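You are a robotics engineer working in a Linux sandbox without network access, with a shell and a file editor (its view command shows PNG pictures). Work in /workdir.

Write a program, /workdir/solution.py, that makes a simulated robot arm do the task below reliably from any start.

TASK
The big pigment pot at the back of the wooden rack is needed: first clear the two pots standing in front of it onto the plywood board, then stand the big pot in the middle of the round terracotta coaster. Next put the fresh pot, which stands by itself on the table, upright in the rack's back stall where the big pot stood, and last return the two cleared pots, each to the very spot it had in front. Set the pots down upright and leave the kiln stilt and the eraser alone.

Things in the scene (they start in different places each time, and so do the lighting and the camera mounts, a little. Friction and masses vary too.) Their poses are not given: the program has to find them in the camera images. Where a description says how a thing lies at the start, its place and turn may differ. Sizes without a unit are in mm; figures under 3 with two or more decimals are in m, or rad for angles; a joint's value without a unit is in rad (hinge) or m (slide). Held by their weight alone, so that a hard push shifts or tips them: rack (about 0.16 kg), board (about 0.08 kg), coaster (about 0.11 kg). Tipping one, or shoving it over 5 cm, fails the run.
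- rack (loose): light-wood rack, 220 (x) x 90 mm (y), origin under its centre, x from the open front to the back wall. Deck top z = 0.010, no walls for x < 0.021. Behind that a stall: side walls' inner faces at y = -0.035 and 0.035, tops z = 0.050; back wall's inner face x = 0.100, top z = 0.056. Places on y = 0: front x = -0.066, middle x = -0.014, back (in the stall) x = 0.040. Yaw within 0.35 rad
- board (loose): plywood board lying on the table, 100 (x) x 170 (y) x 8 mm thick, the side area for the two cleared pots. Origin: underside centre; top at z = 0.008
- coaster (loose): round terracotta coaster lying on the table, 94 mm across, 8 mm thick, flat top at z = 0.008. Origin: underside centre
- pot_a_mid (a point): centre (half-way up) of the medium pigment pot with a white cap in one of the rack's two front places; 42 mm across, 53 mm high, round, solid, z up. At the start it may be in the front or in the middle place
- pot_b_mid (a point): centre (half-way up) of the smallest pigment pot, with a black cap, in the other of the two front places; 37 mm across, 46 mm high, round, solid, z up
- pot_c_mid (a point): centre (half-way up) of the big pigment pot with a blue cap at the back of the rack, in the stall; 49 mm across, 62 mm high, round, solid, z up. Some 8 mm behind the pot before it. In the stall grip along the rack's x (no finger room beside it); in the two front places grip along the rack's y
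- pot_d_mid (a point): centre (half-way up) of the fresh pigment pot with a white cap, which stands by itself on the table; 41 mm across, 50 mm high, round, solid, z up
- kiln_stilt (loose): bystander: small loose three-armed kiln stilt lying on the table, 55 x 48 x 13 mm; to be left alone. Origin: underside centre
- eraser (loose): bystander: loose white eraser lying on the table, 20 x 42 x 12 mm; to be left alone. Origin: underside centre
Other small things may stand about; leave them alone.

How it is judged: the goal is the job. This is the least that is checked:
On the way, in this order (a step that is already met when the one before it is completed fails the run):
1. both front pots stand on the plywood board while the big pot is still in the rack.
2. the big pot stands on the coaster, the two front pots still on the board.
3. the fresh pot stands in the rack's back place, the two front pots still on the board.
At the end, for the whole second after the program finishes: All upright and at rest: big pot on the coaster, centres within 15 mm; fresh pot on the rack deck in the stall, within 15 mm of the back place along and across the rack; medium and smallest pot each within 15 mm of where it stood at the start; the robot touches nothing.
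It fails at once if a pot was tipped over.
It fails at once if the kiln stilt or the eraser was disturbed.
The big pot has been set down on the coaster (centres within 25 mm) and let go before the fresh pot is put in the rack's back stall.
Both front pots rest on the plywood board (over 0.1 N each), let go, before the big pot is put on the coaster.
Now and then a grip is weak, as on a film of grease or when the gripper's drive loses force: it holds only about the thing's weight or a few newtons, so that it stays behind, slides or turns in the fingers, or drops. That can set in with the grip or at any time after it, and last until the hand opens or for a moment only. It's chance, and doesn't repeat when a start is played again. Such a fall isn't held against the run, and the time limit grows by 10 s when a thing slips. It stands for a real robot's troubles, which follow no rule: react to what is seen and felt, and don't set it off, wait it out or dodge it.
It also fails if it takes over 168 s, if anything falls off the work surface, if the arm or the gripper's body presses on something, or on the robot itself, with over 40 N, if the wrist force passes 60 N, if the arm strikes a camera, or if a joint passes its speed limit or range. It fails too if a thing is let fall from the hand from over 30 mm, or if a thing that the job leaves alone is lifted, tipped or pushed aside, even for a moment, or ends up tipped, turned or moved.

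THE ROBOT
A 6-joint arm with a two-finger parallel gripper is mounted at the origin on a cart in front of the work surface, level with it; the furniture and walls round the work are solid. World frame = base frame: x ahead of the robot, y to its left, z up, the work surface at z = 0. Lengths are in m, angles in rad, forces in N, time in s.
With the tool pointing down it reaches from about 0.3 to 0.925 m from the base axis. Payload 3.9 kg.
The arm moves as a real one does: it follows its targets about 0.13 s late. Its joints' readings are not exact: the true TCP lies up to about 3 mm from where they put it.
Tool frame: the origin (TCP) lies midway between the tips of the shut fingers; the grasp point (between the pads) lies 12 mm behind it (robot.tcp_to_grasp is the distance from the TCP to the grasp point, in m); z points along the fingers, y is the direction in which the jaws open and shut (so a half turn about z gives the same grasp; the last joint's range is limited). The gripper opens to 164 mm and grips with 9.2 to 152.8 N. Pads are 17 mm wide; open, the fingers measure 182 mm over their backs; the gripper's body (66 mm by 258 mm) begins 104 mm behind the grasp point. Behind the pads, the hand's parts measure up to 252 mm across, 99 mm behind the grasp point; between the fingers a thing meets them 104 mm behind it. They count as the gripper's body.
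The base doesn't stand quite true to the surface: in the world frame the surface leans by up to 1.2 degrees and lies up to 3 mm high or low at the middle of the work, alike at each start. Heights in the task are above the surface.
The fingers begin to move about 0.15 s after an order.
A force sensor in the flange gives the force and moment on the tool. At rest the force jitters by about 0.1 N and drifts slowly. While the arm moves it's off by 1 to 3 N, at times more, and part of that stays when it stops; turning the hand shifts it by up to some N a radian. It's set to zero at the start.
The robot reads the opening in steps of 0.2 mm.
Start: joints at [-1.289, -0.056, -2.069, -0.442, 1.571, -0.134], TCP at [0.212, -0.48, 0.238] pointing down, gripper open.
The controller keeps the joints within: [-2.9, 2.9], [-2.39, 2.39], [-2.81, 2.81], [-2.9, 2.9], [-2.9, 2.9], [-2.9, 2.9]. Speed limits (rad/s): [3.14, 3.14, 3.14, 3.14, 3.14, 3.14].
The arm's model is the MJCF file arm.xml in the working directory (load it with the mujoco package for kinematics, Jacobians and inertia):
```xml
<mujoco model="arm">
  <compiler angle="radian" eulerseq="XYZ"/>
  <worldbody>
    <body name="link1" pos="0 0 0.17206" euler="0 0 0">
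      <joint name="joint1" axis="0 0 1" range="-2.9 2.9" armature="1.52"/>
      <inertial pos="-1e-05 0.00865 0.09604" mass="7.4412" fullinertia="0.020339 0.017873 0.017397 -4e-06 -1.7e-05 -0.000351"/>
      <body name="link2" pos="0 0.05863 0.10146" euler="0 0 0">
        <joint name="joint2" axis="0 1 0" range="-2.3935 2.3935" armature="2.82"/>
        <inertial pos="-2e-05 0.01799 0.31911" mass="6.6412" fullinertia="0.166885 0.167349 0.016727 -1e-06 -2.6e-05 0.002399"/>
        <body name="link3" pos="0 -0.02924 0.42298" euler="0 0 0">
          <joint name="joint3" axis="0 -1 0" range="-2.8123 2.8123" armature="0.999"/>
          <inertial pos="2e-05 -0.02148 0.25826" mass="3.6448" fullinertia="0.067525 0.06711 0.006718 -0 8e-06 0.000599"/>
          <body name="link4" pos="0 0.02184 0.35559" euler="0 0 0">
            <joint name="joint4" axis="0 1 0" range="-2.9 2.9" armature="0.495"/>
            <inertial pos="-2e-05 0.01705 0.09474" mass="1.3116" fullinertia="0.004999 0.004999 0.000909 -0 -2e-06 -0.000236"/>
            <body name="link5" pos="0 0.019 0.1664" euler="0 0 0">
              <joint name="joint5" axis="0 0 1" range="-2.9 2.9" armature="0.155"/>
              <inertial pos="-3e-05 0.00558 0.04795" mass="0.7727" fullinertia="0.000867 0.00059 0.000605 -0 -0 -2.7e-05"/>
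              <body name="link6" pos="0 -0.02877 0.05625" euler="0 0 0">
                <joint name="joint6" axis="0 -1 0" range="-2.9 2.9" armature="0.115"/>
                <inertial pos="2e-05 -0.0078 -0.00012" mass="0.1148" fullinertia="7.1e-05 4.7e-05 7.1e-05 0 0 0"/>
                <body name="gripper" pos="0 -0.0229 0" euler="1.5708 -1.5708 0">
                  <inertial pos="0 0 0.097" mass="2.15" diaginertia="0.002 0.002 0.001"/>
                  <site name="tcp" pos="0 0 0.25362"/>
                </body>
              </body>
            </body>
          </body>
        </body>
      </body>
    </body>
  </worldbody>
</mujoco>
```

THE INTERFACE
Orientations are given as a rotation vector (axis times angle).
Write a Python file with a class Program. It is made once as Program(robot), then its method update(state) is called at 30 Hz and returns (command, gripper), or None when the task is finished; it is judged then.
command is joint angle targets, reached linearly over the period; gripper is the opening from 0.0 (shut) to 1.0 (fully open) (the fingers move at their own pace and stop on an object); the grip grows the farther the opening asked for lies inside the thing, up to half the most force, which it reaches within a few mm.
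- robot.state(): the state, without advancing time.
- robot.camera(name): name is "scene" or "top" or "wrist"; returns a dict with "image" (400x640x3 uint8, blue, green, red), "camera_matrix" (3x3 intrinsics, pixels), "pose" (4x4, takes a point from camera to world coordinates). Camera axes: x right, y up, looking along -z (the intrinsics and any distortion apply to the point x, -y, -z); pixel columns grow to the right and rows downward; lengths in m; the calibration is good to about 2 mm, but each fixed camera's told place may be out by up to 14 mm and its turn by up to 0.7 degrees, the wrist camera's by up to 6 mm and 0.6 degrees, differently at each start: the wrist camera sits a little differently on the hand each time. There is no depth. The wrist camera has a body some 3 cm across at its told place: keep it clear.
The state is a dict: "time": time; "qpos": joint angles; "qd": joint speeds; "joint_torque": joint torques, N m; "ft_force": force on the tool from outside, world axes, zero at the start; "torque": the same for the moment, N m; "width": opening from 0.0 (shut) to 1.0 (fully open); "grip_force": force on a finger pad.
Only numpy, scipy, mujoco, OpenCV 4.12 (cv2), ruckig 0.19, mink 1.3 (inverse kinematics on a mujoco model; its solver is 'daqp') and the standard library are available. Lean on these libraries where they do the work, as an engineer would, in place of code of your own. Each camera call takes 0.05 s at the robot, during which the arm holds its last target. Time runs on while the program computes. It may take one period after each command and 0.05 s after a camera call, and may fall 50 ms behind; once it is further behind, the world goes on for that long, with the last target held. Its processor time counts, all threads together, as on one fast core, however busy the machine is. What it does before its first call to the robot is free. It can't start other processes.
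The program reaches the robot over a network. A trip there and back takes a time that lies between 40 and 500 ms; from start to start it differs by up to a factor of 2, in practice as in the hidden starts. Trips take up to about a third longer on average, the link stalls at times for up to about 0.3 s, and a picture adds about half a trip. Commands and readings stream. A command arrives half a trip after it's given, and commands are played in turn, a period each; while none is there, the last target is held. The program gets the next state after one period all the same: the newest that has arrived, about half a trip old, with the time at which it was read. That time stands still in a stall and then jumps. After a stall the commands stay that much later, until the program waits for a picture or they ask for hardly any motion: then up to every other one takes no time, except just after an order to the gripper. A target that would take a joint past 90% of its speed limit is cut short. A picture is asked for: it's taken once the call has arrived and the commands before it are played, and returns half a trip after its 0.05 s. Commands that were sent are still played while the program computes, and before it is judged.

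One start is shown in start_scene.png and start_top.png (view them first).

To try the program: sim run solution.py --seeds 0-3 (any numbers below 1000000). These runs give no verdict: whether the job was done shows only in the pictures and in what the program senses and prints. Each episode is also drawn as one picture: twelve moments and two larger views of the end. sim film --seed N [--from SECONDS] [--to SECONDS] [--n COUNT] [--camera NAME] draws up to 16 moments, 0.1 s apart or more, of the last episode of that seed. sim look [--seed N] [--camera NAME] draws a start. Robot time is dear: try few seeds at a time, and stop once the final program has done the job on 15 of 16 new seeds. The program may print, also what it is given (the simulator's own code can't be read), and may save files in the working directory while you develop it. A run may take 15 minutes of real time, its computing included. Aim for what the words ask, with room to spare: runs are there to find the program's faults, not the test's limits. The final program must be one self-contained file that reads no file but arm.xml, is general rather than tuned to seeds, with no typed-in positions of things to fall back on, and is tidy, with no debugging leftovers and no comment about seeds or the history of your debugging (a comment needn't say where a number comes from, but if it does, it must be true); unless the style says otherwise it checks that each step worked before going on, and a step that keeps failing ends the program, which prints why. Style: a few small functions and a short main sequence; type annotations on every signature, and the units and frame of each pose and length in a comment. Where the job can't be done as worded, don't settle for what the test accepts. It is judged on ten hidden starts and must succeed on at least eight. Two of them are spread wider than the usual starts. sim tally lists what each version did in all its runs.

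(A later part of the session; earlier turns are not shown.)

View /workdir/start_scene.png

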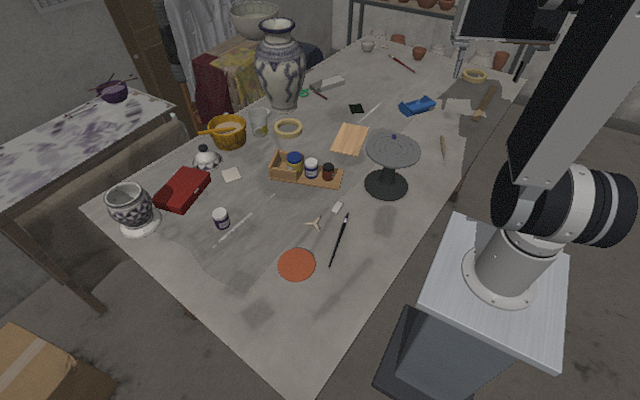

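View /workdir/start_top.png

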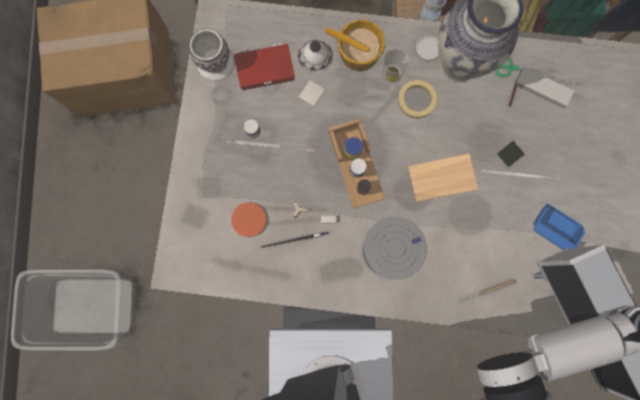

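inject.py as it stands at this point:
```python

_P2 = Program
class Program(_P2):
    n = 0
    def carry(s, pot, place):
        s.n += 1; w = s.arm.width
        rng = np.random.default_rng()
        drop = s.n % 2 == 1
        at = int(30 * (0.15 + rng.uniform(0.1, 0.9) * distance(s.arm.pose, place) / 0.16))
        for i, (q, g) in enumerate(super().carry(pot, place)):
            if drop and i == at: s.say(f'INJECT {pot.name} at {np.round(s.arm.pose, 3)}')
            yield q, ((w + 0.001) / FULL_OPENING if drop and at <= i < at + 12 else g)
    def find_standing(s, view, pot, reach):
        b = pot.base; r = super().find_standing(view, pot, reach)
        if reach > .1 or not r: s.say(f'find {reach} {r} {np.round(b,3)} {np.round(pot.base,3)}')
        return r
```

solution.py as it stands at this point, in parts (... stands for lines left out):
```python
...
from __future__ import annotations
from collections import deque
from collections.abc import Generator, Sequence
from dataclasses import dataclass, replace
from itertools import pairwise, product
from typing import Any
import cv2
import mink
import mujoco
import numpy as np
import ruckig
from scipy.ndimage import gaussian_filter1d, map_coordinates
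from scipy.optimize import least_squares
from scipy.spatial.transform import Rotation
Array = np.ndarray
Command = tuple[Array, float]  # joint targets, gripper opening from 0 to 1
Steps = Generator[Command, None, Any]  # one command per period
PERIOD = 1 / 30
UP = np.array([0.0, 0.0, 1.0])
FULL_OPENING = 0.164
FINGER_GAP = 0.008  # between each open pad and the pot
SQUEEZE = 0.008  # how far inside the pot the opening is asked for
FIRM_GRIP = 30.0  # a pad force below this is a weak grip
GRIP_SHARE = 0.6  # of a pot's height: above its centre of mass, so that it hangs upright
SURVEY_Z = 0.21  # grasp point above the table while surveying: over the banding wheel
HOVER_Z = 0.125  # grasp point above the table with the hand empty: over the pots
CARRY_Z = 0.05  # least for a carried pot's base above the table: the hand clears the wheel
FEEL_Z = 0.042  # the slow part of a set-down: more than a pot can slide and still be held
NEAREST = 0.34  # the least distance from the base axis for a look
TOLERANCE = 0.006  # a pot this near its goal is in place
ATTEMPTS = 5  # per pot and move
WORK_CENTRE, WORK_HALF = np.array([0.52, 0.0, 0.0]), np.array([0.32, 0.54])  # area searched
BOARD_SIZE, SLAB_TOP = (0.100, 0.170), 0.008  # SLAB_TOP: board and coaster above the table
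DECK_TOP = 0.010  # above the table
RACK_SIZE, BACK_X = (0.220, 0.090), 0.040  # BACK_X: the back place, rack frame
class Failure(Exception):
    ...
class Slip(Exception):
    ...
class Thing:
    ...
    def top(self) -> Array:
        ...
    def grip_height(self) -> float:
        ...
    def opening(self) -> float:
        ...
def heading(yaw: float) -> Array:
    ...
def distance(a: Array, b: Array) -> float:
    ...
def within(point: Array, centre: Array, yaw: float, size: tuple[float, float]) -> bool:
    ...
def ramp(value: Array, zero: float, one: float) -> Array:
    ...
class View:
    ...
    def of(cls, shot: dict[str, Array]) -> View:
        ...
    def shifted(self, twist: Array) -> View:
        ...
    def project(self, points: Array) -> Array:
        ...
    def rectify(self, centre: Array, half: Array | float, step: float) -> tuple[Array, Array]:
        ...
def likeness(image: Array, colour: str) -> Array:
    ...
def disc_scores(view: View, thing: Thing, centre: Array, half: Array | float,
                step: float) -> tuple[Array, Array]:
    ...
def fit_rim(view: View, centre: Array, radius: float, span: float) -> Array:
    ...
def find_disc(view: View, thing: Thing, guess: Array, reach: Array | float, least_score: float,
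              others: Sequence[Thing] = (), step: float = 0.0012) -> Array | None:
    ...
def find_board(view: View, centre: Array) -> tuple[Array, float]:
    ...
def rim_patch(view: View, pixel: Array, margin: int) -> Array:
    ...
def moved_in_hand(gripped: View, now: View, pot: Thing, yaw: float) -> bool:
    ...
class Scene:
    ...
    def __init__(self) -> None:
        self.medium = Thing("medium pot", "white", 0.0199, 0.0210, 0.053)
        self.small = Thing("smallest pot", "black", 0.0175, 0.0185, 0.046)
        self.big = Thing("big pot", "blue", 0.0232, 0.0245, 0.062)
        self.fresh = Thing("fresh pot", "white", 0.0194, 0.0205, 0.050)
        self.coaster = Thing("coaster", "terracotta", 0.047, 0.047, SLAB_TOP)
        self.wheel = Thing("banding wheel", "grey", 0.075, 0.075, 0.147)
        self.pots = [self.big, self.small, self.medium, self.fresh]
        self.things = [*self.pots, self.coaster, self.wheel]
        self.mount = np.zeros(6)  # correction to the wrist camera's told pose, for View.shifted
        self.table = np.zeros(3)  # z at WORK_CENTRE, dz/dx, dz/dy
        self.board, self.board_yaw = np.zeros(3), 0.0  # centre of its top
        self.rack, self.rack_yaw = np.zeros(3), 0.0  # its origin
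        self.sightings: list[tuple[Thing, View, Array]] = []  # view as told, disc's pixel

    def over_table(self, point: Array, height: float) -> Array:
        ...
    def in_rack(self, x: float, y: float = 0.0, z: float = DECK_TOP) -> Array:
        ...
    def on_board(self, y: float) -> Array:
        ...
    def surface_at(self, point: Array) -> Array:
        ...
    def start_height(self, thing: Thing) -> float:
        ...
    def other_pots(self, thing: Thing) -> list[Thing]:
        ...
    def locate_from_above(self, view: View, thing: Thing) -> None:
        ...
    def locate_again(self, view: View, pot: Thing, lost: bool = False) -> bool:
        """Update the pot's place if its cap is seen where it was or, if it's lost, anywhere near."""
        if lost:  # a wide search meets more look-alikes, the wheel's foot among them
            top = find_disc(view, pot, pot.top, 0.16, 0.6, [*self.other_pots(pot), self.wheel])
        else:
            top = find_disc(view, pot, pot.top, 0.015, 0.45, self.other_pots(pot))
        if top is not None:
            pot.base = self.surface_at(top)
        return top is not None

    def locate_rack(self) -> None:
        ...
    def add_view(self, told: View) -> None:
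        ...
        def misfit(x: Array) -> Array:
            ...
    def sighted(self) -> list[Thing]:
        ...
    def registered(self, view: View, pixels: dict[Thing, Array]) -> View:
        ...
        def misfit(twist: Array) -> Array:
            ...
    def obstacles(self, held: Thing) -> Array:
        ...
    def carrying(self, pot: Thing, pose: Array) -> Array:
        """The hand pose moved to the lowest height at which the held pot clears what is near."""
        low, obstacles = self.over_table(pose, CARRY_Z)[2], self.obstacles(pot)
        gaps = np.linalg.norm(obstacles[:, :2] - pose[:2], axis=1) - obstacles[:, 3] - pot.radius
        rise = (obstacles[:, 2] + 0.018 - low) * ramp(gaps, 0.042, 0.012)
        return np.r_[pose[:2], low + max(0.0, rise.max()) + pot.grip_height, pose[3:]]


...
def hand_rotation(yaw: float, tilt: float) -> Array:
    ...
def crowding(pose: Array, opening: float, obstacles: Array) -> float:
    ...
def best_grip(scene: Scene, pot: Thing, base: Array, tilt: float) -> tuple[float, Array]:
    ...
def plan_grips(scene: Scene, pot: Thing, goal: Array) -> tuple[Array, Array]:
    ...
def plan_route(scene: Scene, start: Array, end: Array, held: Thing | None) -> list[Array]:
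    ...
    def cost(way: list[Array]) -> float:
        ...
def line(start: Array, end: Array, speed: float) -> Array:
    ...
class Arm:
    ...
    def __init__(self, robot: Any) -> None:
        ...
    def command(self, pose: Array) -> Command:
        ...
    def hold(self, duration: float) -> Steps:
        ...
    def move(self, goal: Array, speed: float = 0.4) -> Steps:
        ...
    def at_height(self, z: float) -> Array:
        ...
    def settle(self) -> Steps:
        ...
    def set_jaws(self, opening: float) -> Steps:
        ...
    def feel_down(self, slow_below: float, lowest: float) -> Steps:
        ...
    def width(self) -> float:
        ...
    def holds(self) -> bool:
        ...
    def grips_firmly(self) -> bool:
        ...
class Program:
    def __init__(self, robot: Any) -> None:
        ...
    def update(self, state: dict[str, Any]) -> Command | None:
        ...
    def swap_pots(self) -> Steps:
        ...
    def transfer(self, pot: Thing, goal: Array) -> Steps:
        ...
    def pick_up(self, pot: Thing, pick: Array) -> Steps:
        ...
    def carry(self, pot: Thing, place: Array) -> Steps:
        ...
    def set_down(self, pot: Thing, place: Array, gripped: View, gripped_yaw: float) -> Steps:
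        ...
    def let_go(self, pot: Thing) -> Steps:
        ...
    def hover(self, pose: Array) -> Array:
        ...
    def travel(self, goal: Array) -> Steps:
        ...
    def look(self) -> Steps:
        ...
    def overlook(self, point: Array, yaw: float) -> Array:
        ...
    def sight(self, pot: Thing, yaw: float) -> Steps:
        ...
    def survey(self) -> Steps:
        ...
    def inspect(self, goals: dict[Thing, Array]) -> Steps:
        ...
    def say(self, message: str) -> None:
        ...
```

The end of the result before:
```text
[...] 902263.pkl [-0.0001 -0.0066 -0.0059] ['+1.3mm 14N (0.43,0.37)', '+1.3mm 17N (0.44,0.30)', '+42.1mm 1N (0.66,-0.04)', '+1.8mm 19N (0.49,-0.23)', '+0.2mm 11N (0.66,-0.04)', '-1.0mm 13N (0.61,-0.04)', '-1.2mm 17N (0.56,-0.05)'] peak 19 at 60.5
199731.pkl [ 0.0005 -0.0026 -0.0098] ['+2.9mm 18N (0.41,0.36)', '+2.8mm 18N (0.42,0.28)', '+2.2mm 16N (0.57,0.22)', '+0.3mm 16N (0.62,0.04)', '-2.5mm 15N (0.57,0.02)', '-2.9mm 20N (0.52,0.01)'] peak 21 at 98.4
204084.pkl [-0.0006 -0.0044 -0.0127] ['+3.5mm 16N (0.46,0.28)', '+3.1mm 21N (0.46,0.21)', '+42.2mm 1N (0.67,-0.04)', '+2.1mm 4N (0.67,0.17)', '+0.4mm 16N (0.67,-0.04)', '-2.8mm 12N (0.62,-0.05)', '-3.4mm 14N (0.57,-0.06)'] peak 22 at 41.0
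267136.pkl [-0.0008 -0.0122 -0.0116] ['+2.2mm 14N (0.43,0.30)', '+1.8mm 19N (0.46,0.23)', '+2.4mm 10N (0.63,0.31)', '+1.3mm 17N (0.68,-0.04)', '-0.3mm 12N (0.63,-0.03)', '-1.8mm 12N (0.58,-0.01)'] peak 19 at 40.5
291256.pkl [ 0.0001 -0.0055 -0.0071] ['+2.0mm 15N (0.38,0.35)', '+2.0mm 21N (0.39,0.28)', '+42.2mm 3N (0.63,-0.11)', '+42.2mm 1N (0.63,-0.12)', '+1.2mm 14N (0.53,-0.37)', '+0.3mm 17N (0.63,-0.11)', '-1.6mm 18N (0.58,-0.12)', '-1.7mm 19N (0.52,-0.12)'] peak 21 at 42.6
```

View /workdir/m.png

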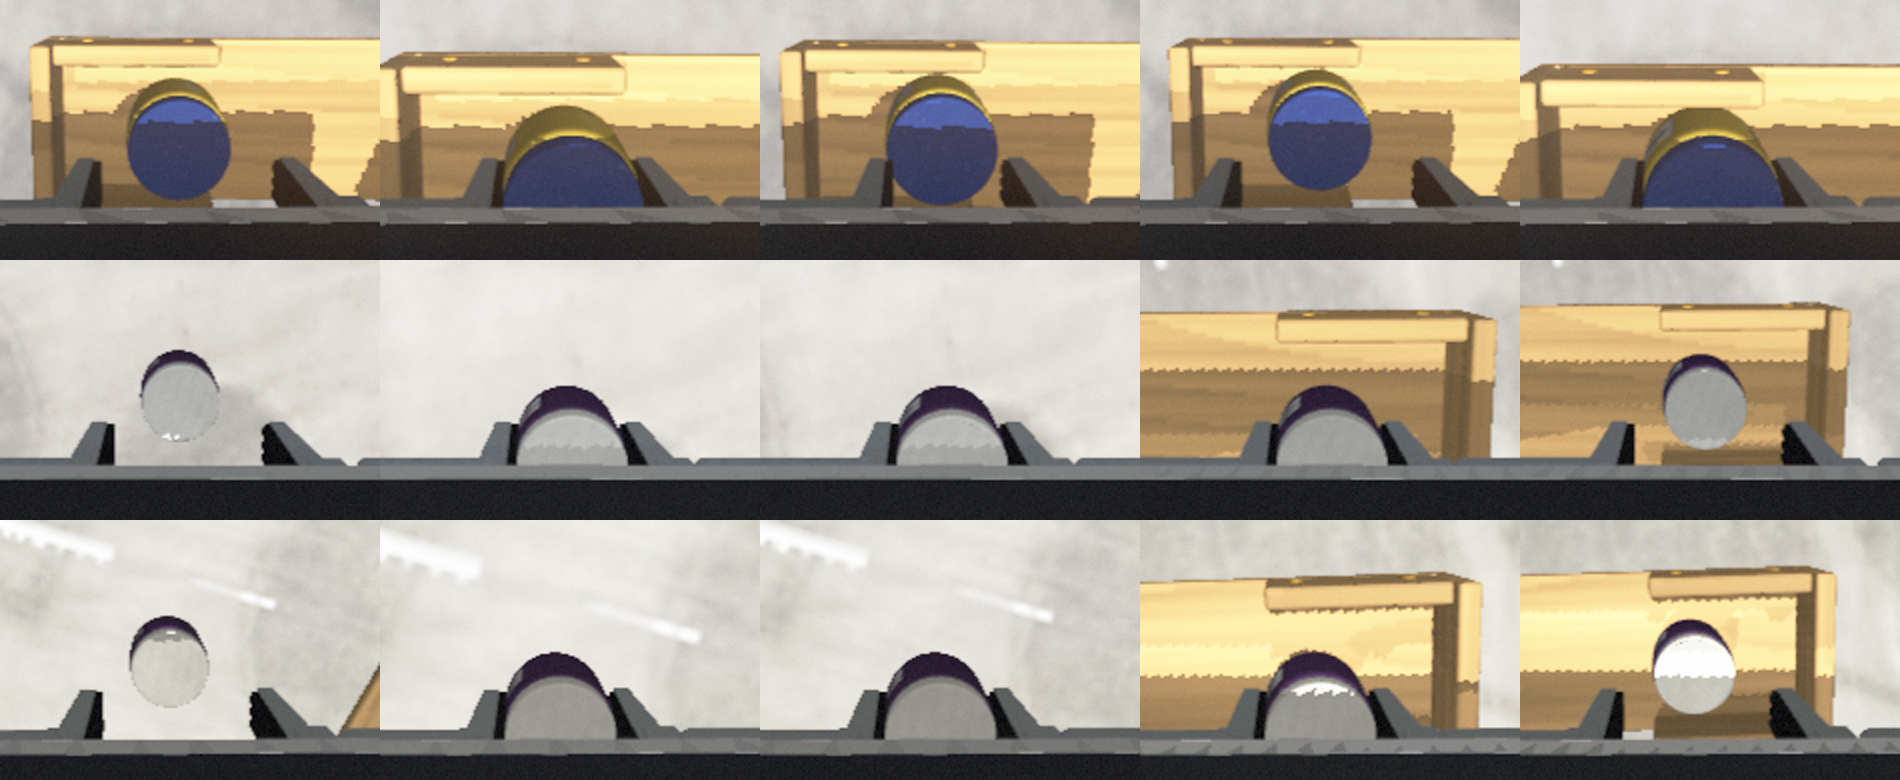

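```bash
cd /workdir; sed -i 's/pot.top, 0.015, 0.45,/pot.top, 0.015, 0.38,/; s/obstacles\[:, 2\] + 0.018 - low/obstacles[:, 2] + 0.026 - low/' solution.py
cat > inject.py <<'E'

_bg = best_grip
def best_grip(scene, pot, base, tilt):
    c, p = _bg(scene, pot, base, tilt)
    want = {'medium pot': -0.3, 'smallest pot': 0.15}.get(pot.name, 0.0)
    return c + (0 if tilt == want else 50), p
_P2 = Program
class Program(_P2):
    n = 0
    def carry(s, pot, place):
        s.n += 1; w = s.arm.width
        drop = s.n in (3, 5)
        at = int(30 * (0.15 + 0.55 * distance(s.arm.pose, place) / 0.16))
        try:
            for i, (q, g) in enumerate(super().carry(pot, place)):
                if drop and i == at: s.say(f'INJECT {pot.name} at {np.round(s.arm.pose, 3)}')
                yield q, ((w + 0.002) / FULL_OPENING if drop and at <= i < at + 12 else g)
        except Slip:
            pot.base = pot.base + [0.04, 0.03, 0]; raise
E
cat solution.py tail.py inject.py > devi.py; sim run devi.py --seeds 21-22; cat solution.py
```

```text
seed 21: ran (72.02 s, 1.03 s of it while the program computed)
  peaks (forces smoothed over 0.04 s; joint_speed as a share of its limit): {'wrist_N': 16.81, 'joint_speed': 0.66}
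  printed:
      30.2 s  The medium pot stands 2.1 mm from its goal.
      45.4 s  The smallest pot stands 1.6 mm from its goal.
      52.3 s  INJECT big pot at [ 0.535 -0.207  0.088  0.403  0.   ]
      54.5 s  The big pot fell on the way.
      low score big pot 0.0
      low score big pot 0.0
      low score big pot 0.0
      low score big pot 0.0
      70.5 s  Stopped: the big pot can't be found standing upright.
    table [ 0.0003 -0.0046 -0.0021] mount [ 0.0051 -0.0052 -0.002   0.008   0.0135 -0.    ] wheel [ 0.3565 -0.1522  0.1483] n 24
    data/r_1799221615602.pkl
seed 22: ran (71.39 s, 0.71 s of it while the program computed)
  peaks (forces smoothed over 0.04 s; joint_speed as a share of its limit): {'wrist_N': 15.75, 'joint_speed': 0.74}
  printed:
      31.2 s  The medium pot stands 1.1 mm from its goal.
      47.5 s  The smallest pot stands 0.3 mm from its goal.
      54.1 s  INJECT big pot at [ 0.579 -0.255  0.089 -0.972  0.   ]
      55.2 s  The big pot fell on the way.
      low score big pot 0.0
      low score big pot 0.0
      low score big pot 0.0
      low score big pot 0.0
      69.9 s  Stopped: the big pot can't be found standing upright.
    table [-0.0005 -0.0061 -0.0074] mount [ 0.0009  0.0002  0.0021  0.      0.0015 -0.0063] wheel [ 0.3561 -0.1532  0.1487] n 24
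    data/r_1799221617875.pkl
seed 21 drawn, picture: /workdir/pics/film_27_21.png
seed 22 drawn, picture: /workdir/pics/film_27_22.png
2 run
"""Swap the big pigment pot at the back of the rack for the fresh one.

Lengths are in m, angles in rad, forces in N, times in s. Points are (x, y, z) in the
world frame unless a comment says otherwise. A hand pose is (x, y, z, yaw, tilt): the grasp
point in the world frame, the heading of the tool's x axis (the wrist camera's side), and
the turn about the jaw axis that swings the fingers from straight down towards that heading.
"""
from __future__ import annotations

from collections import deque
from collections.abc import Generator, Sequence
from dataclasses import dataclass, replace
from itertools import pairwise, product
from typing import Any

import cv2
import mink
import mujoco
import numpy as np
import ruckig
from scipy.ndimage import gaussian_filter1d, map_coordinates
from scipy.optimize import least_squares
from scipy.spatial.transform import Rotation

Array = np.ndarray
Command = tuple[Array, float]  # joint targets, gripper opening from 0 to 1
Steps = Generator[Command, None, Any]  # one command per period

PERIOD = 1 / 30
UP = np.array([0.0, 0.0, 1.0])
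FULL_OPENING = 0.164
FINGER_GAP = 0.008  # between each open pad and the pot
SQUEEZE = 0.008  # how far inside the pot the opening is asked for
FIRM_GRIP = 30.0  # a pad force below this is a weak grip
GRIP_SHARE = 0.6  # of a pot's height: above its centre of mass, so that it hangs upright
SURVEY_Z = 0.21  # grasp point above the table while surveying: over the banding wheel
HOVER_Z = 0.125  # grasp point above the table with the hand empty: over the pots
CARRY_Z = 0.05  # least for a carried pot's base above the table: the hand clears the wheel
FEEL_Z = 0.042  # the slow part of a set-down: more than a pot can slide and still be held
NEAREST = 0.34  # the least distance from the base axis for a look
TOLERANCE = 0.006  # a pot this near its goal is in place
ATTEMPTS = 5  # per pot and move
WORK_CENTRE, WORK_HALF = np.array([0.52, 0.0, 0.0]), np.array([0.32, 0.54])  # area searched
BOARD_SIZE, SLAB_TOP = (0.100, 0.170), 0.008  # SLAB_TOP: board and coaster above the table
DECK_TOP = 0.010  # above the table
RACK_SIZE, BACK_X = (0.220, 0.090), 0.040  # BACK_X: the back place, rack frame


class Failure(Exception):
    """A step can't be done, so the program ends."""


class Slip(Exception):
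    """A grip didn't hold."""


@dataclass(eq=False)
class Thing:
    """An upright round thing, recognised by the disc on its top."""

    name: str
    colour: str  # of the disc
    disc_radius: float
    radius: float
    height: float
    base: Array | None = None  # centre of its underside, world frame

    @property
    def top(self) -> Array:
        return self.base + self.height * UP

    @property
    def grip_height(self) -> float:
        """Of the grasp point above the underside."""
        return GRIP_SHARE * self.height

    @property
    def opening(self) -> float:
        """Of the jaws, to pass down over it."""
        return 2 * (self.radius + FINGER_GAP)


def heading(yaw: float) -> Array:
    """Horizontal unit vector, world frame."""
    return np.array([np.cos(yaw), np.sin(yaw), 0.0])


def distance(a: Array, b: Array) -> float:
    """Between two points or poses, in x and y only."""
    return float(np.linalg.norm(a[:2] - b[:2]))


def within(point: Array, centre: Array, yaw: float, size: tuple[float, float]) -> bool:
    """Whether the point lies over a rectangle of `size` along and across `yaw`."""
    return all(abs((point - centre) @ heading(yaw + turn)) < length / 2
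               for turn, length in zip((0, np.pi / 2), size))


def ramp(value: Array, zero: float, one: float) -> Array:
    return np.clip((value - zero) / (one - zero), 0, 1)


# ---------------------------------------------------------------- vision

@dataclass
class View:
    image: Array  # log of blue, green, red, relative to the lit table
    matrix: Array  # intrinsics, pixels
    pose: Array  # 4x4, camera to world

    @classmethod
    def of(cls, shot: dict[str, Array]) -> View:
        image = np.log(shot["image"].astype(np.float32) + 8)
        pixels = image[::4, ::4].reshape(-1, 3)
        light = pixels.mean(1)
        table = pixels[(light >= np.quantile(light, 0.7)) & (np.ptp(pixels, axis=1) < 0.4)]
        return cls(image - np.median(table, 0), shot["camera_matrix"], shot["pose"])

    def shifted(self, twist: Array) -> View:
        """The view with its pose corrected by a shift and a rotation vector, camera frame."""
        change = np.eye(4)
        change[:3, :3], change[:3, 3] = Rotation.from_rotvec(twist[3:]).as_matrix(), twist[:3]
        return replace(self, pose=self.pose @ change)

    def project(self, points: Array) -> Array:
        """World points to pixels."""
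        rays = ((points - self.pose[:3, 3]) @ self.pose[:3, :3] * [1, -1, -1]) @ self.matrix.T
        return rays[..., :2] / rays[..., 2:]

    def rectify(self, centre: Array, half: Array | float, step: float) -> tuple[Array, Array]:
        """The image on a level grid round `centre`, and the grid's world points."""
        nx, ny = (np.ones(2) * half / step).astype(int)
        y, x = np.mgrid[-ny:ny + 1, -nx:nx + 1] * step
        grid = centre + np.dstack([x, y, 0 * x])
        pixels = self.project(grid).astype(np.float32)
        return cv2.remap(self.image, pixels, None, cv2.INTER_LINEAR), grid


def likeness(image: Array, colour: str) -> Array:
    """How much each pixel looks like `colour`, from 0 to 1, in light or in shadow."""
    b, g, r = np.moveaxis(image, -1, 0)
    if colour == "blue":
        return ramp(b - r, 0.15, 0.4)
    if colour == "terracotta":
        return ramp(r - g, 0.22, 0.36) * ramp(g - b, 0.0, 0.15)
    if colour == "wood":
        return ramp(g - b, 0.08, 0.22) * ramp(r - g, 0.48, 0.35)
    grey, light = ramp(abs(r - b), 0.4, 0.25), (b + g + r) / 3
    if colour == "white":
        return grey * ramp(light, -1.0, -0.65)
    if colour == "black":
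        return grey * ramp(light, -0.3, -0.75)
    return grey


def disc_scores(view: View, thing: Thing, centre: Array, half: Array | float,
                step: float) -> tuple[Array, Array]:
    """Score (0 to 1) for the thing's disc at each point of a level grid, and the grid."""
    patch, grid = view.rectify(centre, half + thing.disc_radius + 3 * step, step)
    gx, gy = (cv2.Sobel(patch, -1, *order, scale=1 / 8) for order in ((1, 0), (0, 1)))
    xx, yy, xy = ((a * b).mean(2) for a, b in ((gx, gx), (gy, gy), (gx, gy)))
    energy = xx + yy + (0.01 if thing.colour == "grey" else 0.02) ** 2
    radius = thing.disc_radius / step
    n = int(radius) + 3
    y, x = np.mgrid[-n:n + 1, -n:n + 1].astype(np.float32)
    rim, angle = np.exp(-(np.hypot(x, y) - radius) ** 2), 2 * np.arctan2(y, x)
    face = np.float32(np.hypot(x, y) < 0.85 * radius)
    # Edges count by how well they run along the rim, whatever their contrast.
    roundness = (cv2.filter2D((xx - yy) / energy, -1, rim * np.cos(angle))
                 + cv2.filter2D(2 * xy / energy, -1, rim * np.sin(angle))) / rim.sum()
    score = roundness * cv2.filter2D(likeness(patch, thing.colour), -1, face / face.sum())
    return score[n:-n, n:-n], grid[n:-n, n:-n]


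def fit_rim(view: View, centre: Array, radius: float, span: float) -> Array:
    """Centre of the level circle that fits the edges within `span` of a guessed one."""
    rays = np.array([heading(angle) for angle in np.arange(0, 2 * np.pi, 0.1)])
    radii = radius + np.arange(-span, span, 0.0002)
    u, v = np.moveaxis(view.project(centre + rays[:, None] * radii[:, None]), -1, 0)
    profiles = np.exp([map_coordinates(view.image[..., k], [v, u], order=1) for k in range(3)])
    slopes = np.linalg.norm(gaussian_filter1d(profiles, 2, order=1, mode="nearest"), axis=0)
    edges = rays[:, :2] * radii[slopes.argmax(1), None]
    fit = least_squares(lambda c: np.linalg.norm(edges - c, axis=1) - radius, [0.0, 0.0],
                        loss="cauchy", f_scale=0.0006, x_scale=0.001)
    return centre + [*fit.x, 0]


def find_disc(view: View, thing: Thing, guess: Array, reach: Array | float, least_score: float,
              others: Sequence[Thing] = (), step: float = 0.0012) -> Array | None:
    """Centre of the thing's disc at the height of `guess`, within `reach` of it in x and y.

    Places where it would overlap one of `others` are passed over.
    """
    score, grid = disc_scores(view, thing, guess, reach, max(step, thing.disc_radius / 30))
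    for other in others:
        gap = np.linalg.norm(grid[..., :2] - other.base[:2], axis=2)
        score = score * (gap > 1.5 * other.radius)
    if score.max() < least_score:
        return None
    return fit_rim(view, grid.reshape(-1, 3)[score.argmax()], thing.disc_radius, 2.5 * step)


def find_board(view: View, centre: Array) -> tuple[Array, float]:
    """Centre of the board's top, at the height of `centre`, and the board's yaw."""
    step, n = 0.005, 24
    patch, grid = view.rectify(centre, WORK_HALF + n * step, step)
    wood, yaws = likeness(patch, "wood"), np.arange(-1.5, 1.6, 0.1)
    y, x = np.mgrid[-n:n + 1, -n:n + 1] * step
    scores = []
    for yaw in yaws:
        along, across = x * np.cos(yaw) + y * np.sin(yaw), y * np.cos(yaw) - x * np.sin(yaw)
        outside = np.maximum(abs(along) - BOARD_SIZE[0] / 2, abs(across) - BOARD_SIZE[1] / 2)
        face = ramp(outside, step / 2, -step / 2)
        border = (outside < 0.016) * (1 - face)
        kernel = np.float32(face / face.sum() - 0.5 * border / border.sum())
        scores.append(cv2.filter2D(wood, -1, kernel)[n:-n, n:-n])
    k, row, column = np.unravel_index(np.argmax(scores), np.shape(scores))
    if scores[k][row, column] < 0.55:
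        raise Failure("the plywood board can't be seen")
    return grid[n + row, n + column], float(yaws[k])


def rim_patch(view: View, pixel: Array, margin: int) -> Array:
    """The picture round a pixel, as hue and a little brightness, so that shadows count little."""
    u, v = np.round(pixel).astype(int)
    b, g, r = cv2.split(view.image[v - 7 - margin:v + 9 + margin, u - 14:u + 15])
    return cv2.merge([r - g, g - b, 0.15 * (b + g + r)])


def moved_in_hand(gripped: View, now: View, pot: Thing, yaw: float) -> bool:
    """Whether the cap's rim has left the spot in the picture that it had when gripped."""
    pixel, margin = gripped.project(pot.top + pot.disc_radius * heading(yaw)), 12
    match = cv2.matchTemplate(rim_patch(now, pixel, margin), rim_patch(gripped, pixel, 0),
                              cv2.TM_CCOEFF_NORMED)
    return match.max() < 0.6 or abs(match.argmax() - margin) > 1


# ---------------------------------------------------------------- the scene

class Scene:
    """Where the things stand, how the table lies and how the wrist camera sits."""

    def __init__(self) -> None:
        self.medium = Thing("medium pot", "white", 0.0199, 0.0210, 0.053)
        self.small = Thing("smallest pot", "black", 0.0175, 0.0185, 0.046)
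        self.big = Thing("big pot", "blue", 0.0232, 0.0245, 0.062)
        self.fresh = Thing("fresh pot", "white", 0.0194, 0.0205, 0.050)
        self.coaster = Thing("coaster", "terracotta", 0.047, 0.047, SLAB_TOP)
        self.wheel = Thing("banding wheel", "grey", 0.075, 0.075, 0.147)
        self.pots = [self.big, self.small, self.medium, self.fresh]
        self.things = [*self.pots, self.coaster, self.wheel]
        self.mount = np.zeros(6)  # correction to the wrist camera's told pose, for View.shifted
        self.table = np.zeros(3)  # z at WORK_CENTRE, dz/dx, dz/dy
        self.board, self.board_yaw = np.zeros(3), 0.0  # centre of its top
        self.rack, self.rack_yaw = np.zeros(3), 0.0  # its origin
        self.sightings: list[tuple[Thing, View, Array]] = []  # view as told, disc's pixel

    def over_table(self, point: Array, height: float) -> Array:
        """The point `height` above the table at the x and y of `point`."""
        z = self.table[0] + self.table[1:] @ (point[:2] - WORK_CENTRE[:2])
        return np.array([point[0], point[1], z + height])

    def in_rack(self, x: float, y: float = 0.0, z: float = DECK_TOP) -> Array:
        """Rack frame to world frame."""
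        offset = x * heading(self.rack_yaw) + y * heading(self.rack_yaw + np.pi / 2)
        return self.over_table(self.rack + offset, z)

    def on_board(self, y: float) -> Array:
        """The point of the board's top at `y` along it, board frame to world frame."""
        return self.over_table(self.board + y * heading(self.board_yaw + np.pi / 2), SLAB_TOP)

    def surface_at(self, point: Array) -> Array:
        """The point of the deck, board, coaster or table at the x and y of `point`."""
        if within(point, self.rack, self.rack_yaw, RACK_SIZE):
            return self.over_table(point, DECK_TOP)
        on_slab = (within(point, self.board, self.board_yaw, BOARD_SIZE)
                   or distance(point, self.coaster.base) < self.coaster.radius)
        return self.over_table(point, SLAB_TOP if on_slab else 0.0)

    def start_height(self, thing: Thing) -> float:
        """Height of the thing's underside above the table before anything is moved."""
        return DECK_TOP if thing in (self.medium, self.small, self.big) else 0.0

    def other_pots(self, thing: Thing) -> list[Thing]:
        return [pot for pot in self.pots if pot is not thing and pot.base is not None]

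    def locate_from_above(self, view: View, thing: Thing) -> None:
< truncated lines 319-454 >
...etween two hand poses: round the wheel, and with a pot in hand round pots."""
    def cost(way: list[Array]) -> float:
        total = 0.03 * len(way)
        for a, b in zip([start, *way], way):
            points, length = np.linspace(a[:2], b[:2], 25), np.linalg.norm(b[:2] - a[:2])
            total += length
            for thing, room, weight in avoid:
                gap = np.linalg.norm(points - thing.base[:2], axis=1) - thing.radius
                total += weight * length * np.maximum(room - gap, 0).mean()
        return total

    avoid = [(scene.wheel, 0.07, 1000)]
    if held is not None:
        avoid += [(pot, 0.045, 100) for pot in scene.other_pots(held)]
    aside = np.r_[start[1] - end[1], end[0] - start[0], 0, 0, 0]
    aside = aside / max(np.linalg.norm(aside), 1e-6)
    vias = [start + share * (end - start) + shift * aside
            for share, shift in product((0.2, 0.5, 0.8), np.linspace(-0.12, 0.12, 8))]
    farthest = max(start[0], end[0], WORK_CENTRE[0] + 0.1)  # tall things stand at the back
    return min([[end]] + [[via, end] for via in vias if via[0] <= farthest], key=cost)


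def line(start: Array, end: Array, speed: float) -> Array:
    """Hand poses, one a period, on the straight line between two, from rest to rest."""
    change = end - start
    length = max(np.linalg.norm(change[:3]), 0.24 * abs(change[3:]).max(), 1e-6)  # 0.24 m a radian
    problem, profile = ruckig.InputParameter(1), ruckig.Trajectory(1)
    problem.current_position, problem.target_position = [0.0], [length]
    problem.max_velocity, problem.max_acceleration, problem.max_jerk = [speed], [1.0], [8.0]
    ruckig.Ruckig(1).calculate(problem, profile)
    times = np.minimum(np.arange(PERIOD, profile.duration + PERIOD, PERIOD), profile.duration)
    return start + np.outer([profile.at_time(t)[0][0] / length for t in times], change)


# ---------------------------------------------------------------- the arm

class Arm:
    """Turns hand poses into a stream of commands."""

    def __init__(self, robot: Any) -> None:
        self.kinematics = mink.Configuration(mujoco.MjModel.from_xml_path("arm.xml"))
        self.task = mink.FrameTask("tcp", "site", position_cost=1.0, orientation_cost=1.0)
        self.robot, self.state = robot, robot.state()
        self.opening = FULL_OPENING
        self.kinematics.update(self.state["qpos"])
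        tcp = self.kinematics.get_transform_frame_to_world("tcp", "site").as_matrix()
        self.pose = np.r_[tcp[:3, 3] - robot.tcp_to_grasp * tcp[:3, 2],
                          np.arctan2(tcp[1, 0], tcp[0, 0]), 0.0]  # the hand pose last asked for

    def command(self, pose: Array) -> Command:
        rotation = hand_rotation(*pose[3:])
        self.task.set_target(mink.SE3.from_rotation_and_translation(
            mink.SO3.from_matrix(rotation), pose[:3] + self.robot.tcp_to_grasp * rotation[:, 2]))
        for _ in range(2):
            step = mink.solve_ik(self.kinematics, [self.task], 1.0, "daqp", damping=1e-6)
            self.kinematics.integrate_inplace(step, 1.0)
        self.pose = np.array(pose)
        return self.kinematics.q, self.opening / FULL_OPENING

    def hold(self, duration: float) -> Steps:
        for _ in range(round(duration / PERIOD)):
            yield self.command(self.pose)

    def move(self, goal: Array, speed: float = 0.4) -> Steps:
        for pose in line(self.pose, goal, speed):
            yield self.command(pose)

    def at_height(self, z: float) -> Array:
        """The present hand pose, moved to the world height `z`."""
        return np.r_[self.pose[:2], z, self.pose[3:]]

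    def settle(self) -> Steps:
        """Wait until the readings show the arm at rest on its target."""
        for _ in range(60):
            yield self.command(self.pose)
            if (abs(self.state["qpos"] - self.kinematics.q).max() < 0.002
                    and abs(self.state["qd"]).max() < 0.02):
                return

    def set_jaws(self, opening: float) -> Steps:
        """Ask for an opening and wait until the fingers reach it or press on something."""
        closing, self.opening = opening < self.opening, opening
        for _ in range(45):
            yield self.command(self.pose)
            if abs(self.width - opening) < 0.001 or closing and self.grips_firmly():
                break
        yield from self.hold(0.15)

    def feel_down(self, slow_below: float, lowest: float) -> Steps:
        """Lower the hand until it meets something, at most to `lowest` (world heights)."""
        yield from self.settle()
        while self.pose[2] > lowest:
            free, read_at = self.state["ft_force"][2], deque([-1.0], maxlen=3)
            while self.pose[2] > lowest and self.state["ft_force"][2] - free < 2.5:
                stalled = self.state["time"] == read_at[0]  # don't go on blind
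                read_at.append(self.state["time"])
                speed = 0.0 if stalled else 0.006 if self.pose[2] < slow_below else 0.018
                yield self.command(self.at_height(self.pose[2] - speed * PERIOD))
            yield from self.hold(0.2)
            if self.state["ft_force"][2] - free > 3.0:  # it lasts, so it isn't the sensor's noise
                yield from self.move(self.at_height(self.pose[2] + 0.001))
                return

    @property
    def width(self) -> float:
        return self.state["width"] * FULL_OPENING

    def holds(self) -> bool:
        """Whether something keeps the fingers from closing."""
        return self.width > self.opening + 0.002

    def grips_firmly(self) -> bool:
        return self.state["grip_force"] > FIRM_GRIP


# ---------------------------------------------------------------- the job

class Program:
    def __init__(self, robot: Any) -> None:
        cv2.setNumThreads(1)
        self.robot, self.arm, self.scene = robot, Arm(robot), Scene()
        self.steps = self.swap_pots()

    def update(self, state: dict[str, Any]) -> Command | None:
        self.arm.state = state
        try:
            return next(self.steps, None)
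        except Failure as failure:
            self.say(f"Stopped: {failure}.")
            return None

    def swap_pots(self) -> Steps:
        """The main sequence."""
        scene = self.scene
        yield from self.survey()
        front, middle = sorted((scene.medium, scene.small), key=lambda pot: pot.base[0])
        near, far = sorted((scene.on_board(-0.038), scene.on_board(0.038)),
                           key=lambda spot: distance(spot, scene.rack))
        goals = {scene.big: scene.coaster.top, scene.fresh: scene.big.base,
                 middle: middle.base, front: front.base}
        for pot, goal in ((front, far), (middle, near), *goals.items()):
            yield from self.transfer(pot, goal)
        yield from self.inspect(goals)
        self.say("Done: all four pots were seen standing in their places.")

    def transfer(self, pot: Thing, goal: Array) -> Steps:
        """Move a pot until it is seen standing with its base at `goal`."""
        yield from self.sight(pot, plan_grips(self.scene, pot, goal)[0][3])
        for _ in range(ATTEMPTS):
            pick, place = plan_grips(self.scene, pot, goal)
            try:
                gripped = yield from self.pick_up(pot, pick)
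                yield from self.carry(pot, place)
                yield from self.set_down(pot, place, gripped, pick[3])
            except Slip as slip:
                self.say(f"The {pot.name} {slip}.")
            yield from self.sight(pot, self.arm.pose[3])
            if distance(pot.base, goal) < TOLERANCE:
                self.say(f"The {pot.name} stands {1000 * distance(pot.base, goal):.1f} mm "
                         "from its goal.")
                return
        raise Failure(f"the {pot.name} wasn't in place after {ATTEMPTS} attempts")

    def pick_up(self, pot: Thing, pick: Array) -> Steps:
        """Grip the pot at a hand pose and lift it; gives the wrist view taken as it was gripped."""
        arm = self.arm
        yield from self.travel(self.hover(pick))
        yield from arm.set_jaws(pot.opening)
        yield from arm.move(pick, 0.2)
        yield from arm.settle()
        yield from arm.set_jaws(2 * pot.radius - SQUEEZE)
        gripped = yield from self.look()
        yield from arm.hold(PERIOD)  # for fresh readings
        if not (arm.holds() and arm.grips_firmly()):
            yield from self.let_go(pot)
            raise Slip("wasn't gripped firmly")
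        yield from arm.move(self.scene.carrying(pot, pick), 0.2)
        lifted = yield from self.look()
        if not arm.holds():
            raise Slip("stayed behind")
        if not arm.grips_firmly() or moved_in_hand(gripped, lifted, pot, pick[3]):
            yield from self.set_down(pot, pick, gripped, pick[3])
            raise Slip("was slipping and has been put back")
        return gripped

    def carry(self, pot: Thing, place: Array) -> Steps:
        """Take the held pot to above a hand pose, low and gently, noting where if it falls."""
        arm, scene = self.arm, self.scene
        corners = [arm.pose, *plan_route(scene, arm.pose, np.r_[place[:2], arm.pose[2], place[3:]],
                                         pot)]
        poses = np.array([scene.carrying(pot, pose) for start, end in pairwise(corners)
                          for pose in line(start, end, 0.16)])
        poses[:, 2] = gaussian_filter1d(poses[:, 2], 2.5, mode="nearest")
        trail = deque([arm.pose], maxlen=10)  # a loss is read about this many periods late
        for pose in poses:
            yield arm.command(pose)
            if arm.holds():
                trail.append(pose)
        yield from arm.settle()
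        if not arm.holds():
            pot.base = scene.surface_at(trail[0][:3])
            raise Slip("fell on the way")

    def set_down(self, pot: Thing, place: Array, gripped: View, gripped_yaw: float) -> Steps:
        """Lower the pot from above a hand pose until it stands, and let go."""
        arm = self.arm
        yield from arm.move(arm.at_height(place[2] + FEEL_Z), 0.2)
        slid = moved_in_hand(gripped, (yield from self.look()), pot, gripped_yaw)
        pot.base = place[:3] - pot.grip_height * UP
        if not arm.holds():
            raise Slip("fell while being lowered")
        if slid:
            self.say(f"The {pot.name} has moved in the fingers: feeling all the way down.")
        yield from arm.feel_down(place[2] + (FEEL_Z if slid else 0.008), place[2] - 0.008)
        yield from self.let_go(pot)

    def let_go(self, pot: Thing) -> Steps:
        yield from self.arm.set_jaws(pot.opening)
        yield from self.arm.move(self.hover(self.arm.pose), 0.25)

    def hover(self, pose: Array) -> Array:
        """The hand pose moved to the height at which the empty hand travels."""
        return np.r_[self.scene.over_table(pose, HOVER_Z), pose[3:]]

    def travel(self, goal: Array) -> Steps:
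        """Take the empty hand to a pose, crossing the table at the height of the higher end."""
        arm = self.arm
        if goal[2] - arm.pose[2] > 0.015:
            yield from arm.move(arm.at_height(goal[2]))
        end = np.r_[goal[:2], arm.pose[2], goal[3:]] if arm.pose[2] - goal[2] > 0.015 else goal
        for pose in (*plan_route(self.scene, arm.pose, end, None), goal):
            yield from arm.move(pose)

    def look(self) -> Steps:
        """Gives a wrist view taken at rest, its pose corrected."""
        yield from self.arm.settle()
        return View.of(self.robot.camera("wrist")).shifted(self.scene.mount)

    def overlook(self, point: Array, yaw: float) -> Array:
        """The hand pose at surveying height that has `point` in the middle of the wrist view."""
        spot = point - 0.085 * heading(yaw)
        spot = spot * max(1.0, NEAREST / np.linalg.norm(spot[:2]))
        return np.r_[self.scene.over_table(spot, SURVEY_Z), yaw, 0.0]

    def sight(self, pot: Thing, yaw: float) -> Steps:
        """Hover over the pot with open jaws and measure where it stands; search if it's gone."""
        for search_yaw in (0.0, 1.0, -1.0, None):
            self.arm.opening = pot.opening
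            yield from self.travel(self.hover(np.r_[pot.base, yaw, 0.0]))
            if self.scene.locate_again((yield from self.look()), pot):
                return
            if search_yaw is not None:
                yield from self.travel(self.overlook(pot.base, search_yaw))
                self.scene.locate_again((yield from self.look()), pot, lost=True)
        raise Failure(f"the {pot.name} can't be found standing upright")

    def survey(self) -> Steps:
        """Find everything from above, then measure it with the wrist camera from several sides."""
        scene, top_view = self.scene, View.of(self.robot.camera("top"))
        for thing in scene.things:
            scene.locate_from_above(top_view, thing)
        scene.locate_rack()
        pixels = {thing: top_view.project(thing.top) for thing in scene.things}
        # Opposite headings over the rack show the camera's mount; pairs of views give heights.
        sides = sorted((thing.base - [0, np.sign(thing.base[1]) * shift, 0]
                        for thing in (scene.fresh, scene.coaster) for shift in (0.0, 0.17)),
                       key=lambda point: point[1])
        stops = [*((point, 0.0) for point in sides if point[1] < -0.1),
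                 (scene.wheel.base, -np.pi / 2), (scene.rack, -np.pi / 2), (scene.rack, np.pi / 2),
                 *((point, 0.0) for point in sides if point[1] >= -0.1)]
        self.arm.opening = scene.big.opening
        for point, yaw in stops:
            yield from self.arm.move(self.overlook(point, yaw))
            yield from self.arm.settle()
            scene.add_view(View.of(self.robot.camera("wrist")))
        if len(scene.sighted()) < 4:
            raise Failure("the wrist camera sees too few of the things")
        top_view = scene.registered(top_view, pixels)
        for thing in scene.things:
            if thing not in scene.sighted():
                scene.locate_from_above(top_view, thing)
        scene.locate_rack()
        scene.board, scene.board_yaw = find_board(top_view, scene.over_table(WORK_CENTRE, SLAB_TOP))

    def inspect(self, goals: dict[Thing, Array]) -> Steps:
        """Check from above that no pot has left its goal since it was set down."""
        scene = self.scene
        for point, pots in ((scene.rack, (scene.fresh, scene.medium, scene.small)),
                            (scene.coaster.base, (scene.big,))):
            yield from self.travel(self.overlook(point, 0.0))
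            view = yield from self.look()
            for pot in pots:
                if not scene.locate_again(view, pot) or distance(pot.base, goals[pot]) > 0.012:
                    raise Failure(f"the {pot.name} is no longer seen in its place")

    def say(self, message: str) -> None:
        print(f"{self.arm.state['time']:6.1f} s  {message}")
```

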